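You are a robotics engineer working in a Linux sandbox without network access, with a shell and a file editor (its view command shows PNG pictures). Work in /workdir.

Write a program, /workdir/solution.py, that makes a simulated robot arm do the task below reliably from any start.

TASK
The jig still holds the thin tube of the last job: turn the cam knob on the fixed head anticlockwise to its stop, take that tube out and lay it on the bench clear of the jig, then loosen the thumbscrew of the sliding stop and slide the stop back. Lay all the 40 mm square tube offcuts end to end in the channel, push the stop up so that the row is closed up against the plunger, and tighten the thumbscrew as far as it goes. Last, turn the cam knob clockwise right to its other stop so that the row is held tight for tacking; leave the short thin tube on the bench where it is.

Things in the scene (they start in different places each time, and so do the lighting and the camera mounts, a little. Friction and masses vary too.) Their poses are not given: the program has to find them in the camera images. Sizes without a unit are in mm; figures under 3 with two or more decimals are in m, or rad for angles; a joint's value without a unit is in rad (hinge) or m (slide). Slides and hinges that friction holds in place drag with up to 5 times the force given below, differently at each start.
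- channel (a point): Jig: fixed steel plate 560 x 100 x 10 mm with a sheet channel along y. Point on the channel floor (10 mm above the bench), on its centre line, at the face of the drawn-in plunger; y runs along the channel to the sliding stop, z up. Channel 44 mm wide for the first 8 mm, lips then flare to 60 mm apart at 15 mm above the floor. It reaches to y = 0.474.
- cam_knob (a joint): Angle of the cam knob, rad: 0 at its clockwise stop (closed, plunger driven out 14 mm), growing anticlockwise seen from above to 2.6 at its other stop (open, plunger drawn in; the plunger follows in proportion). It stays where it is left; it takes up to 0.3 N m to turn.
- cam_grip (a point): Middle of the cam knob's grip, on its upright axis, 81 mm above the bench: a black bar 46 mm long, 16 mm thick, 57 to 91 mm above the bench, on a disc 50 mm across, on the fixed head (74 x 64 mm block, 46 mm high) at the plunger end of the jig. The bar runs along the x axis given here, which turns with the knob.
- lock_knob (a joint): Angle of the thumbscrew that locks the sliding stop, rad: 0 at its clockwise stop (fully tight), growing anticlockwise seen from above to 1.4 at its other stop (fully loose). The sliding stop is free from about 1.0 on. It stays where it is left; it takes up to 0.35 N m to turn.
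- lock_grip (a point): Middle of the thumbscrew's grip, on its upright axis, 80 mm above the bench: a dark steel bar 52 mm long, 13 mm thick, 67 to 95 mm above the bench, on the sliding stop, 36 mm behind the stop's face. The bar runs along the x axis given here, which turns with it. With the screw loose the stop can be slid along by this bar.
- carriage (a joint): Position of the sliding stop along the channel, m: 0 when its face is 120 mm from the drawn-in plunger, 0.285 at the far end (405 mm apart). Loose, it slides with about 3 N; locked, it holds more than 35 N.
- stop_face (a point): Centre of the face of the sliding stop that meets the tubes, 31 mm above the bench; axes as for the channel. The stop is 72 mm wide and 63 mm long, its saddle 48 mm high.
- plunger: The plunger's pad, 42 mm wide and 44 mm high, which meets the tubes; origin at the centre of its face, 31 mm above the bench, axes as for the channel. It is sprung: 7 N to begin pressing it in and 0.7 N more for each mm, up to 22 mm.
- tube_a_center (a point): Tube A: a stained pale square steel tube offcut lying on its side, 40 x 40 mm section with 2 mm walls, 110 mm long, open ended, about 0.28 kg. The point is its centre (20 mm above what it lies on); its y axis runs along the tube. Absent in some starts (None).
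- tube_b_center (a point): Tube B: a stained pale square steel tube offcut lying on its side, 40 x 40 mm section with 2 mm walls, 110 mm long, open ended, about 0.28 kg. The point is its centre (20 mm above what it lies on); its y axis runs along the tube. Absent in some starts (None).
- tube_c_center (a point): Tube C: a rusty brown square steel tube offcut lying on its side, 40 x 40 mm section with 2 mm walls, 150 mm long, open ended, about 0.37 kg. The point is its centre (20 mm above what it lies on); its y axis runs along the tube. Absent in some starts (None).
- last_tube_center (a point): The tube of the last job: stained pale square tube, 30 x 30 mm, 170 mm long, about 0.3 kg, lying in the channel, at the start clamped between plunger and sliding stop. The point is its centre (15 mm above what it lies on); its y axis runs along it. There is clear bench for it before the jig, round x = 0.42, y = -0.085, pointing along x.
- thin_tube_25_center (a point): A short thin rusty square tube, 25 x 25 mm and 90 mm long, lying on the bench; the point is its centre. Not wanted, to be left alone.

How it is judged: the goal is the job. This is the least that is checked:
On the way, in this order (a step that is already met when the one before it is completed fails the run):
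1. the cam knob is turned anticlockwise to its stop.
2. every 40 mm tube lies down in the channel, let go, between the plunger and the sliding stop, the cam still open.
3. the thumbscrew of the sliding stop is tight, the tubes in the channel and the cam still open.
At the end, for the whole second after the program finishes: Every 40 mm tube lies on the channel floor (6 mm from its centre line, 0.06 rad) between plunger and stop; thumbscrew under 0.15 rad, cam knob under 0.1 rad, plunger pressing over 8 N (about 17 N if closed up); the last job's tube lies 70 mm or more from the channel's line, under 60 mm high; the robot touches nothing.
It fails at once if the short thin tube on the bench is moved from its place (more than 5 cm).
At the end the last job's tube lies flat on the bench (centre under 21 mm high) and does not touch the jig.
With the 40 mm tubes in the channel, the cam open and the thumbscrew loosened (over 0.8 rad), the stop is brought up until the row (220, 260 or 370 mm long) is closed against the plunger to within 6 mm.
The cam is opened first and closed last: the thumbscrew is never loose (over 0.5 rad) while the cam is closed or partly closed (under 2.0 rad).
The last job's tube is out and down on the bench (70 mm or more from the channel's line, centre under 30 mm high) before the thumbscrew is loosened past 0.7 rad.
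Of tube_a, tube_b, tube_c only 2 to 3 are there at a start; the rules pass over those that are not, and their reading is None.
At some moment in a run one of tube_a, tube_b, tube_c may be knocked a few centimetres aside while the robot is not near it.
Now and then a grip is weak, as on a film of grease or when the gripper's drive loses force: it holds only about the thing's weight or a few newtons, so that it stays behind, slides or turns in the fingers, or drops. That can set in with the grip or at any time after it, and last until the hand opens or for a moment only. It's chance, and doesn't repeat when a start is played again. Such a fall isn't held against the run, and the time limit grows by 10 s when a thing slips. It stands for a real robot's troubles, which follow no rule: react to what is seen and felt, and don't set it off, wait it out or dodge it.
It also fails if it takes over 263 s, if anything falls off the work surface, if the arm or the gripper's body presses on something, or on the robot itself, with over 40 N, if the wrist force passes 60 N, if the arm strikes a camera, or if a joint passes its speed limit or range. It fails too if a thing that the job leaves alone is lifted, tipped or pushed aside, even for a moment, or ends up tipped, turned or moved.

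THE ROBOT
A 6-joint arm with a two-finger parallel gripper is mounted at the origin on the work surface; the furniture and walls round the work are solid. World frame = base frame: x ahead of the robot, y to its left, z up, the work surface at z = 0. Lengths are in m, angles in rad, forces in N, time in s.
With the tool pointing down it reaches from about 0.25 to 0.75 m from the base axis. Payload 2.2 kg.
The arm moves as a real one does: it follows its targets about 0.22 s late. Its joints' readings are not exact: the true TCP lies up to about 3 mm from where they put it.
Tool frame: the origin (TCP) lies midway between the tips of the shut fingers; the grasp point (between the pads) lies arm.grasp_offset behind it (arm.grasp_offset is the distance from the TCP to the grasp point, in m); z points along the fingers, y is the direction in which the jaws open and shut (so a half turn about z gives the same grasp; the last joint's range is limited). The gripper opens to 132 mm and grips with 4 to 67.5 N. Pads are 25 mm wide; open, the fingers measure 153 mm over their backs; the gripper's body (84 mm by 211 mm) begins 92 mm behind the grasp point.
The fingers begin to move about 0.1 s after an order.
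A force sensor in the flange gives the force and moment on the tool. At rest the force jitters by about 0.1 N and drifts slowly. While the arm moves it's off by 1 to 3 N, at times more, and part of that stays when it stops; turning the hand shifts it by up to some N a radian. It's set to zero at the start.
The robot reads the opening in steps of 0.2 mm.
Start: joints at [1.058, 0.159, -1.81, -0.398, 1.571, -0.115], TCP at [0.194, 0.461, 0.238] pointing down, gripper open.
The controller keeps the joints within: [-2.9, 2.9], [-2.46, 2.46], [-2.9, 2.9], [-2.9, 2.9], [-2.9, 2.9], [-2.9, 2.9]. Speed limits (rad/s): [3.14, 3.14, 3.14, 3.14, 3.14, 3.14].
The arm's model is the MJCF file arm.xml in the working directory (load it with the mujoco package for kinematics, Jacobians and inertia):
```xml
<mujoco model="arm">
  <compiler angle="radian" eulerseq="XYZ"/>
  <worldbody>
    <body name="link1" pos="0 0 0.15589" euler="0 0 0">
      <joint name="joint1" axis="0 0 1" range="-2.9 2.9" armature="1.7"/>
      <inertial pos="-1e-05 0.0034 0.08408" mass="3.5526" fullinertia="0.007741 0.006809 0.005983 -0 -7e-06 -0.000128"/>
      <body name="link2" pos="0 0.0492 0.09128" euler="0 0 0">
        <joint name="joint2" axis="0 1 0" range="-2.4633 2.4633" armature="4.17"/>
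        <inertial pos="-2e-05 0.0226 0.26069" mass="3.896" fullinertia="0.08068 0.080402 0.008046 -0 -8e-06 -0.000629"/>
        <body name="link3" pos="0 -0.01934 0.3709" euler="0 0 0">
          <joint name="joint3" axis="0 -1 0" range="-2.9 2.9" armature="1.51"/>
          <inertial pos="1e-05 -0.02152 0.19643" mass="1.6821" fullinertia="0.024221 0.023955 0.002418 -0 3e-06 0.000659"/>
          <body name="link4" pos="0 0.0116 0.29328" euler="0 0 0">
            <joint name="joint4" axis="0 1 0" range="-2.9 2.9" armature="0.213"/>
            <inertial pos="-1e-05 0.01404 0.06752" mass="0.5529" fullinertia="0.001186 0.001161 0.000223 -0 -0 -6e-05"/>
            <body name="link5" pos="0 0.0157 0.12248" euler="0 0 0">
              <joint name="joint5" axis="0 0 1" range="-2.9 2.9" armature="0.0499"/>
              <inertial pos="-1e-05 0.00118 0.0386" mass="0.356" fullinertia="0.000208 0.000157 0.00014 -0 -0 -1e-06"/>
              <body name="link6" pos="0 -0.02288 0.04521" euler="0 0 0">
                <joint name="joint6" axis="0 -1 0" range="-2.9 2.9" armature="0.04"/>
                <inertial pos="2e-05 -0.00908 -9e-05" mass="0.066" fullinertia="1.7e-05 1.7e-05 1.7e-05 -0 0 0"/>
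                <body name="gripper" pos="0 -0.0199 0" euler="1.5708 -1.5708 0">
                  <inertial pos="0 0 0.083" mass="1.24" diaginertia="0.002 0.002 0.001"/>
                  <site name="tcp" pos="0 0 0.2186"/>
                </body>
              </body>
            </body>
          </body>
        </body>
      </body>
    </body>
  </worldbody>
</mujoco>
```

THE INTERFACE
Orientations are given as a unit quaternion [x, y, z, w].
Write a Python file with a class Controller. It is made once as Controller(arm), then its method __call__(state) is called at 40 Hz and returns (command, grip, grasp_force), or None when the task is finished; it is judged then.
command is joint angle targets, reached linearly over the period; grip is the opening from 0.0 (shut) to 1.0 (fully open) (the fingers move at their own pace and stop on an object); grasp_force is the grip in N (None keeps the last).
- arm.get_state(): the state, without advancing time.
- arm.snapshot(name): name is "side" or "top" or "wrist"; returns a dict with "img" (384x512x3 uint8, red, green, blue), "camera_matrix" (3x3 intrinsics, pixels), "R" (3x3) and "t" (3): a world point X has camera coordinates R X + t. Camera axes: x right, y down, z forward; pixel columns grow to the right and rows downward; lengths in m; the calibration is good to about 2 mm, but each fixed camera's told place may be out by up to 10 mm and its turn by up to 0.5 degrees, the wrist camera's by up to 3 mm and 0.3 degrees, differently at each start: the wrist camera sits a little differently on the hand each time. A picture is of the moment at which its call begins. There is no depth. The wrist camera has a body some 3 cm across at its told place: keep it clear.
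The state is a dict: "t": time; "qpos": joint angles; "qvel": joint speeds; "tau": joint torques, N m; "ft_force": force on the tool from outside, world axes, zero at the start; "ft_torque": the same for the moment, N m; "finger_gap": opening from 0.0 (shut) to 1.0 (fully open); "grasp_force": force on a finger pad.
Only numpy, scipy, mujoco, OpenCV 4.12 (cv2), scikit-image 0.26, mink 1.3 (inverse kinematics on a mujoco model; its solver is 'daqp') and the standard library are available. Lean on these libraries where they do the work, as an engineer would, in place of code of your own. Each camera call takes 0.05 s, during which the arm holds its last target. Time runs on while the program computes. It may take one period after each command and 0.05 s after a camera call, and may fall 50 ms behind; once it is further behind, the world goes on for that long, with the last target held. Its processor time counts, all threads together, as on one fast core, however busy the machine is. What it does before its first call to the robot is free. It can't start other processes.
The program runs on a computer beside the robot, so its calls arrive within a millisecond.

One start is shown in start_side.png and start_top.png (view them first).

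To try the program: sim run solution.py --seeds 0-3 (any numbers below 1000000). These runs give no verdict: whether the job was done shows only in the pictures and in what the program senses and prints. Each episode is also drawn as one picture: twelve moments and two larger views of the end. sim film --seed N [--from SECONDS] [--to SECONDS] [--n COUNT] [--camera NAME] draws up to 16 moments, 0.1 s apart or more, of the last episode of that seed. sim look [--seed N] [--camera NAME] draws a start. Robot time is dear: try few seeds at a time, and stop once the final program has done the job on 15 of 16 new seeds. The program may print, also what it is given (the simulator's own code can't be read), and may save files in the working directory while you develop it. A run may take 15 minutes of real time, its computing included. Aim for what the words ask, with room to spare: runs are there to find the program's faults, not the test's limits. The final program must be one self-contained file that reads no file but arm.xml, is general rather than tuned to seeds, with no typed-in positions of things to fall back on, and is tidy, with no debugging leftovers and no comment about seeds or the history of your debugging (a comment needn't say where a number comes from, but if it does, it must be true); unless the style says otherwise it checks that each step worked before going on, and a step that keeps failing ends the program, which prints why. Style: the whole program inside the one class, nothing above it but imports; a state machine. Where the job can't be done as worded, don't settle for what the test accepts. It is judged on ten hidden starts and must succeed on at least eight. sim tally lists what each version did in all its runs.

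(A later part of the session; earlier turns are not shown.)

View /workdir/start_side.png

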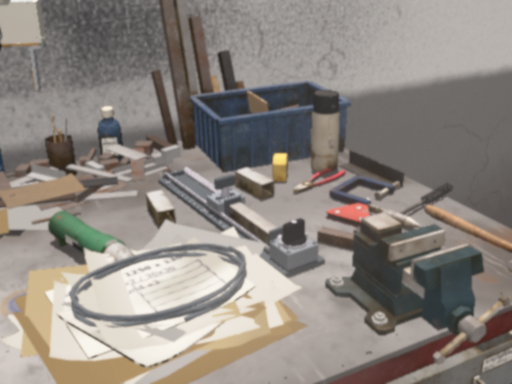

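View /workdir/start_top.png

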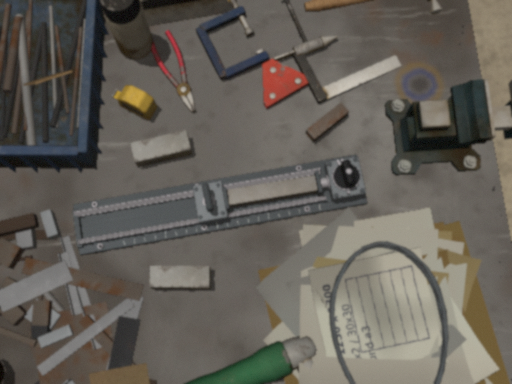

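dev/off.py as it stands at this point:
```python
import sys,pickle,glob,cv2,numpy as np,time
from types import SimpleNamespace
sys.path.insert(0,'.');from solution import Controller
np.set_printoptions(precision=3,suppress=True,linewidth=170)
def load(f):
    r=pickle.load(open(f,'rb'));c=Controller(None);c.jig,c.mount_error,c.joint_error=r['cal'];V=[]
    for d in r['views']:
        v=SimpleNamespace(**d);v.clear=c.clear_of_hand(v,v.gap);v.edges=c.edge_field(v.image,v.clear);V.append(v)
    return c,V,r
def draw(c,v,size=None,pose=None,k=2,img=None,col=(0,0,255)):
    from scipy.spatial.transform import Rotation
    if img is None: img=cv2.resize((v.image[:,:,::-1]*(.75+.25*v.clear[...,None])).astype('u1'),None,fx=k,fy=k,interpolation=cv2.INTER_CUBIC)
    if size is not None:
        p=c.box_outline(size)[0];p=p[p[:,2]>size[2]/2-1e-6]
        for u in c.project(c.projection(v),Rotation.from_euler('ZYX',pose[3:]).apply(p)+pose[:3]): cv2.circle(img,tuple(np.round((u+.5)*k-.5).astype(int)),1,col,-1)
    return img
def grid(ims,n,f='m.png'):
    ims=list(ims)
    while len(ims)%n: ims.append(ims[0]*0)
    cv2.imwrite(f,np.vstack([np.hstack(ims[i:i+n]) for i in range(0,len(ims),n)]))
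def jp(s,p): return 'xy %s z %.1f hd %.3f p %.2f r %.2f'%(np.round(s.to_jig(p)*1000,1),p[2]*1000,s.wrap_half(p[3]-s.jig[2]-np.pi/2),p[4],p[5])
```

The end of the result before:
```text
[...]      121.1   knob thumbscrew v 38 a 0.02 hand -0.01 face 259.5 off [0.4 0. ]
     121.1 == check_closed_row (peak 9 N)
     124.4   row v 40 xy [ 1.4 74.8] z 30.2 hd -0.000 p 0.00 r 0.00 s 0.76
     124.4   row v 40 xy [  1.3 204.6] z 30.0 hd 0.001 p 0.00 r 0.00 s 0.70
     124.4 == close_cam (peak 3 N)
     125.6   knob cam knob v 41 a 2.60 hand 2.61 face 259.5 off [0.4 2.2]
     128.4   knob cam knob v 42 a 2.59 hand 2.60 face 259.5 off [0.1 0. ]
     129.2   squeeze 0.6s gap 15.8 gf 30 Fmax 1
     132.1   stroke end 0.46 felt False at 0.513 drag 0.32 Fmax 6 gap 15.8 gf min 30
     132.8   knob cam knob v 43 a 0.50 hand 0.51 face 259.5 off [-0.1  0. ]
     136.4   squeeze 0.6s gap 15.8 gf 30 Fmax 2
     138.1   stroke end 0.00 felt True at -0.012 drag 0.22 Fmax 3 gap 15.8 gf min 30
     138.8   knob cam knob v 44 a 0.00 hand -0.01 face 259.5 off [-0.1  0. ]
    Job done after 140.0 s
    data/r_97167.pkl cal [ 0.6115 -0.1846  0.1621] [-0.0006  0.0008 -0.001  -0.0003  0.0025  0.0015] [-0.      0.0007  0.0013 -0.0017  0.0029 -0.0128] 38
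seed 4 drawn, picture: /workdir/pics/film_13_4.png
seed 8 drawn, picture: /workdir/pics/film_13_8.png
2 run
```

```bash
cd /workdir; python3 - <<'E'
import sys;sys.path.insert(0,'dev')
from off import *
c,V,r=load('data/r_97167.pkl');ims=[]
for a,b in ((59.2,62.8),(112,115.8)):
  for l in [l for l in r['log'] if a<l['t']<b][::5]: print('%.2f'%l['t'],c.to_jig(l['hand'])*1e3,'%.1f'%(l['hand'][2]*1e3),(c.to_jig(l['pose'])-c.to_jig(l['hand']))*1e3,'%.1f'%((l['pose']-l['hand'])[2]*1e3),l['force'])
for f in ('data/r_97167.pkl','data/r_97304.pkl'):
  c,V,r=load(f)
  for v in V[:3]:
    log = np.log(cv2.GaussianBlur(v.image, (0, 0), 1.5).astype(np.float32) + 10); t=log[...,2]-log[...,0]
    im=v.image[:,:,::-1].copy(); im[t>.15]=(0,255,0); im[t>.3]=(0,0,255); ims.append(im)
grid(ims,3)
E
```

View /workdir/m.png

View /workdir/pics/film_13_4.png

```text
59.23 [  0.082 217.412] 72.0 [-0.077  0.112] 0.0 [ 2.147 -0.145 -0.976]
59.35 [  0.092 217.409] 72.0 [-0.087  2.615] 0.0 [ 3.286 -0.109 -1.304]
59.48 [  0.092 217.406] 72.0 [-0.087  8.243] 0.0 [ 2.793 -0.013 -1.42 ]
59.60 [  0.04  217.599] 72.0 [ 0.003 16.794] 0.0 [ 7.613 -9.521 -4.272]
59.73 [  0.124 220.709] 71.9 [-0.033 23.676] 0.1 [  4.367 -12.14    5.247]
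59.85 [  0.317 227.884] 71.7 [-0.321 26.517] 0.7 [ -9.73  -14.161  24.44 ]
59.98 [  0.305 236.971] 71.7 [-0.544 27.468] 1.3 [ -8.033 -13.802  24.277]
60.10 [  0.272 246.926] 71.8 [-0.63  27.533] 1.8 [ -4.056 -13.726  18.715]
60.23 [  0.234 257.028] 71.8 [-0.614 27.434] 2.2 [ -1.934 -13.77   14.678]
60.35 [  0.218 267.114] 71.8 [-0.598 27.348] 2.4 [ -1.217 -12.836  11.151]
60.48 [  0.221 277.158] 71.9 [-0.601 27.304] 2.6 [ -1.747 -12.248  10.122]
60.60 [  0.201 287.204] 71.9 [-0.58  27.258] 2.8 [ -0.026 -12.713   9.124]
60.73 [  0.106 297.245] 71.9 [-0.485 27.217] 2.8 [  5.927 -11.525   4.177]
60.85 [ -0.069 307.202] 72.0 [-0.095 26.94 ] 2.7 [18.352 -9.18  -3.095]
60.98 [ -0.178 316.92 ] 72.1 [ 0.497 25.194] 2.3 [ 25.486  -8.795 -19.841]
61.10 [ -0.163 325.79 ] 72.1 [ 1.142 22.537] 1.6 [ 24.777  -8.38  -20.883]
61.23 [ -0.05  333.435] 72.1 [ 1.451 19.609] 1.3 [ 16.31  -10.059 -13.097]
61.35 [  0.063 339.65 ] 72.0 [ 1.534 16.874] 1.3 [  9.859 -11.067  -4.912]
61.48 [  0.118 344.473] 72.0 [ 1.522 14.55 ] 1.3 [  5.827 -11.738  -0.377]
61.60 [  0.157 348.054] 71.9 [ 1.483 12.713] 1.3 [  3.833 -12.177   1.081]
61.73 [  0.169 350.638] 71.9 [ 1.471 11.317] 1.3 [  3.309 -11.844   1.427]
61.85 [  0.171 352.444] 71.9 [ 1.469 10.305] 1.3 [  2.988 -11.712   2.384]
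61.98 [  0.176 353.691] 71.9 [1.464 9.683] 1.3 [  2.495 -11.91    2.436]
62.10 [  0.176 354.564] 71.9 [1.464 9.435] 1.3 [  2.34  -12.188   2.391]
62.23 [  0.18  355.272] 71.9 [1.46  9.351] 1.3 [  2.941 -11.815   2.278]
62.35 [  0.177 355.918] 71.9 [ 1.463 -0.247] 1.3 [  2.425 -10.969   2.406]
62.48 [  0.172 355.925] 71.9 [ 1.468 -0.254] 1.3 [  2.355 -11.408   2.416]
62.60 [  0.198 355.856] 71.9 [ 1.442 -0.186] 1.3 [ 0.168 -7.649  4.036]
62.73 [  0.108 357.462] 71.9 [ 1.532 -1.792] 1.4 [ 0.781 -0.942  0.223]
112.02 [  0.167 355.919] 72.1 [-0.092 -2.29 ] -0.1 [ 1.346 -0.282  0.615]
112.14 [  0.165 355.915] 72.1 [-0.09  -7.286] -0.1 [ 1.519 -0.095  0.398]
112.27 [  0.185 355.787] 72.1 [ -0.11  -15.283] -0.1 [-0.644  6.289  4.786]
112.39 [  0.293 353.823] 72.0 [ -0.249 -23.314] 0.3 [-9.738 10.747 18.257]
112.52 [  0.398 346.745] 71.9 [ -0.689 -26.094] 1.2 [-18.273  10.884  30.084]
112.64 [  0.334 337.534] 71.9 [ -0.906 -21.988] 1.8 [-13.004  10.395  23.079]
112.77 [  0.26  329.346] 72.0 [ -0.957 -16.28 ] 2.2 [-7.905 10.98  16.751]
112.89 [  0.198 324.312] 72.0 [ -0.896 -13.746] 2.5 [-2.659 11.42  11.905]
113.02 [  0.156 320.918] 72.0 [ -0.854 -12.852] 2.6 [-1.191 12.558  8.308]
113.14 [  0.138 318.113] 72.1 [ -0.836 -12.546] 2.7 [ 0.565 12.514  6.191]
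113.27 [  0.13  315.504] 72.1 [ -0.828 -12.438] 2.7 [ 0.944 12.386  5.632]
113.39 [  0.13  312.997] 72.1 [ -0.828 -12.431] 2.8 [ 0.735 13.158  4.852]
113.52 [  0.127 310.592] 72.1 [ -0.825 -12.525] 2.8 [ 1.542 13.37   4.437]
113.64 [  0.12  308.107] 72.1 [ -0.818 -12.512] 2.8 [ 1.399 12.848  4.96 ]
113.77 [  0.119 305.62 ] 72.1 [ -0.815 -12.126] 2.8 [ 1.291 13.194  3.95 ]
113.89 [  0.122 303.344] 72.1 [ -0.818 -11.501] 2.8 [ 0.588 13.82   4.248]
114.02 [  0.122 301.453] 72.1 [ -0.818 -10.881] 2.8 [ 1.499 14.001  3.913]
114.14 [  0.119 299.848] 72.1 [ -0.816 -10.225] 2.8 [ 1.227 14.094  4.234]
114.27 [  0.124 298.589] 72.1 [-0.821 -9.658] 2.9 [ 0.922 13.731  4.36 ]
114.39 [  0.122 297.638] 72.1 [-0.819 -9.332] 2.9 [ 1.393 13.998  4.705]
114.52 [  0.124 296.878] 72.1 [-0.82  -9.197] 2.9 [ 1.146 13.993  4.782]
114.64 [  0.123 296.354] 72.1 [-0.819 -9.298] 2.9 [ 0.67  14.154  4.732]
114.77 [  0.12  296.318] 72.1 [-0.816 -9.887] 2.9 [ 0.655 15.779  4.604]
114.89 [  0.122 296.275] 72.1 [ -0.818 -10.469] 2.9 [ 0.461 17.203  4.585]
115.02 [  0.12  296.239] 72.1 [ -0.816 -11.058] 3.0 [ 0.15  18.415  4.311]
115.14 [  0.117 296.194] 72.1 [ -0.813 -11.638] 3.0 [ 0.002 19.388  4.521]
115.27 [  0.118 296.156] 72.1 [ -0.814 -12.225] 3.0 [-0.373 20.457  4.433]
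115.39 [  0.119 295.843] 72.1 [ -0.815 -12.537] 3.0 [-0.253 20.871  4.806]
115.52 [  0.11  295.577] 72.1 [-0.806  0.18 ] 3.0 [-0.069 20.328  4.494]
115.64 [  0.094 295.719] 72.1 [-0.79   0.038] 3.0 [ 3.48  12.032  2.383]
115.77 [ -0.72  293.923] 71.6 [0.024 1.834] 3.5 [-0.518 -2.87  -0.765]
```

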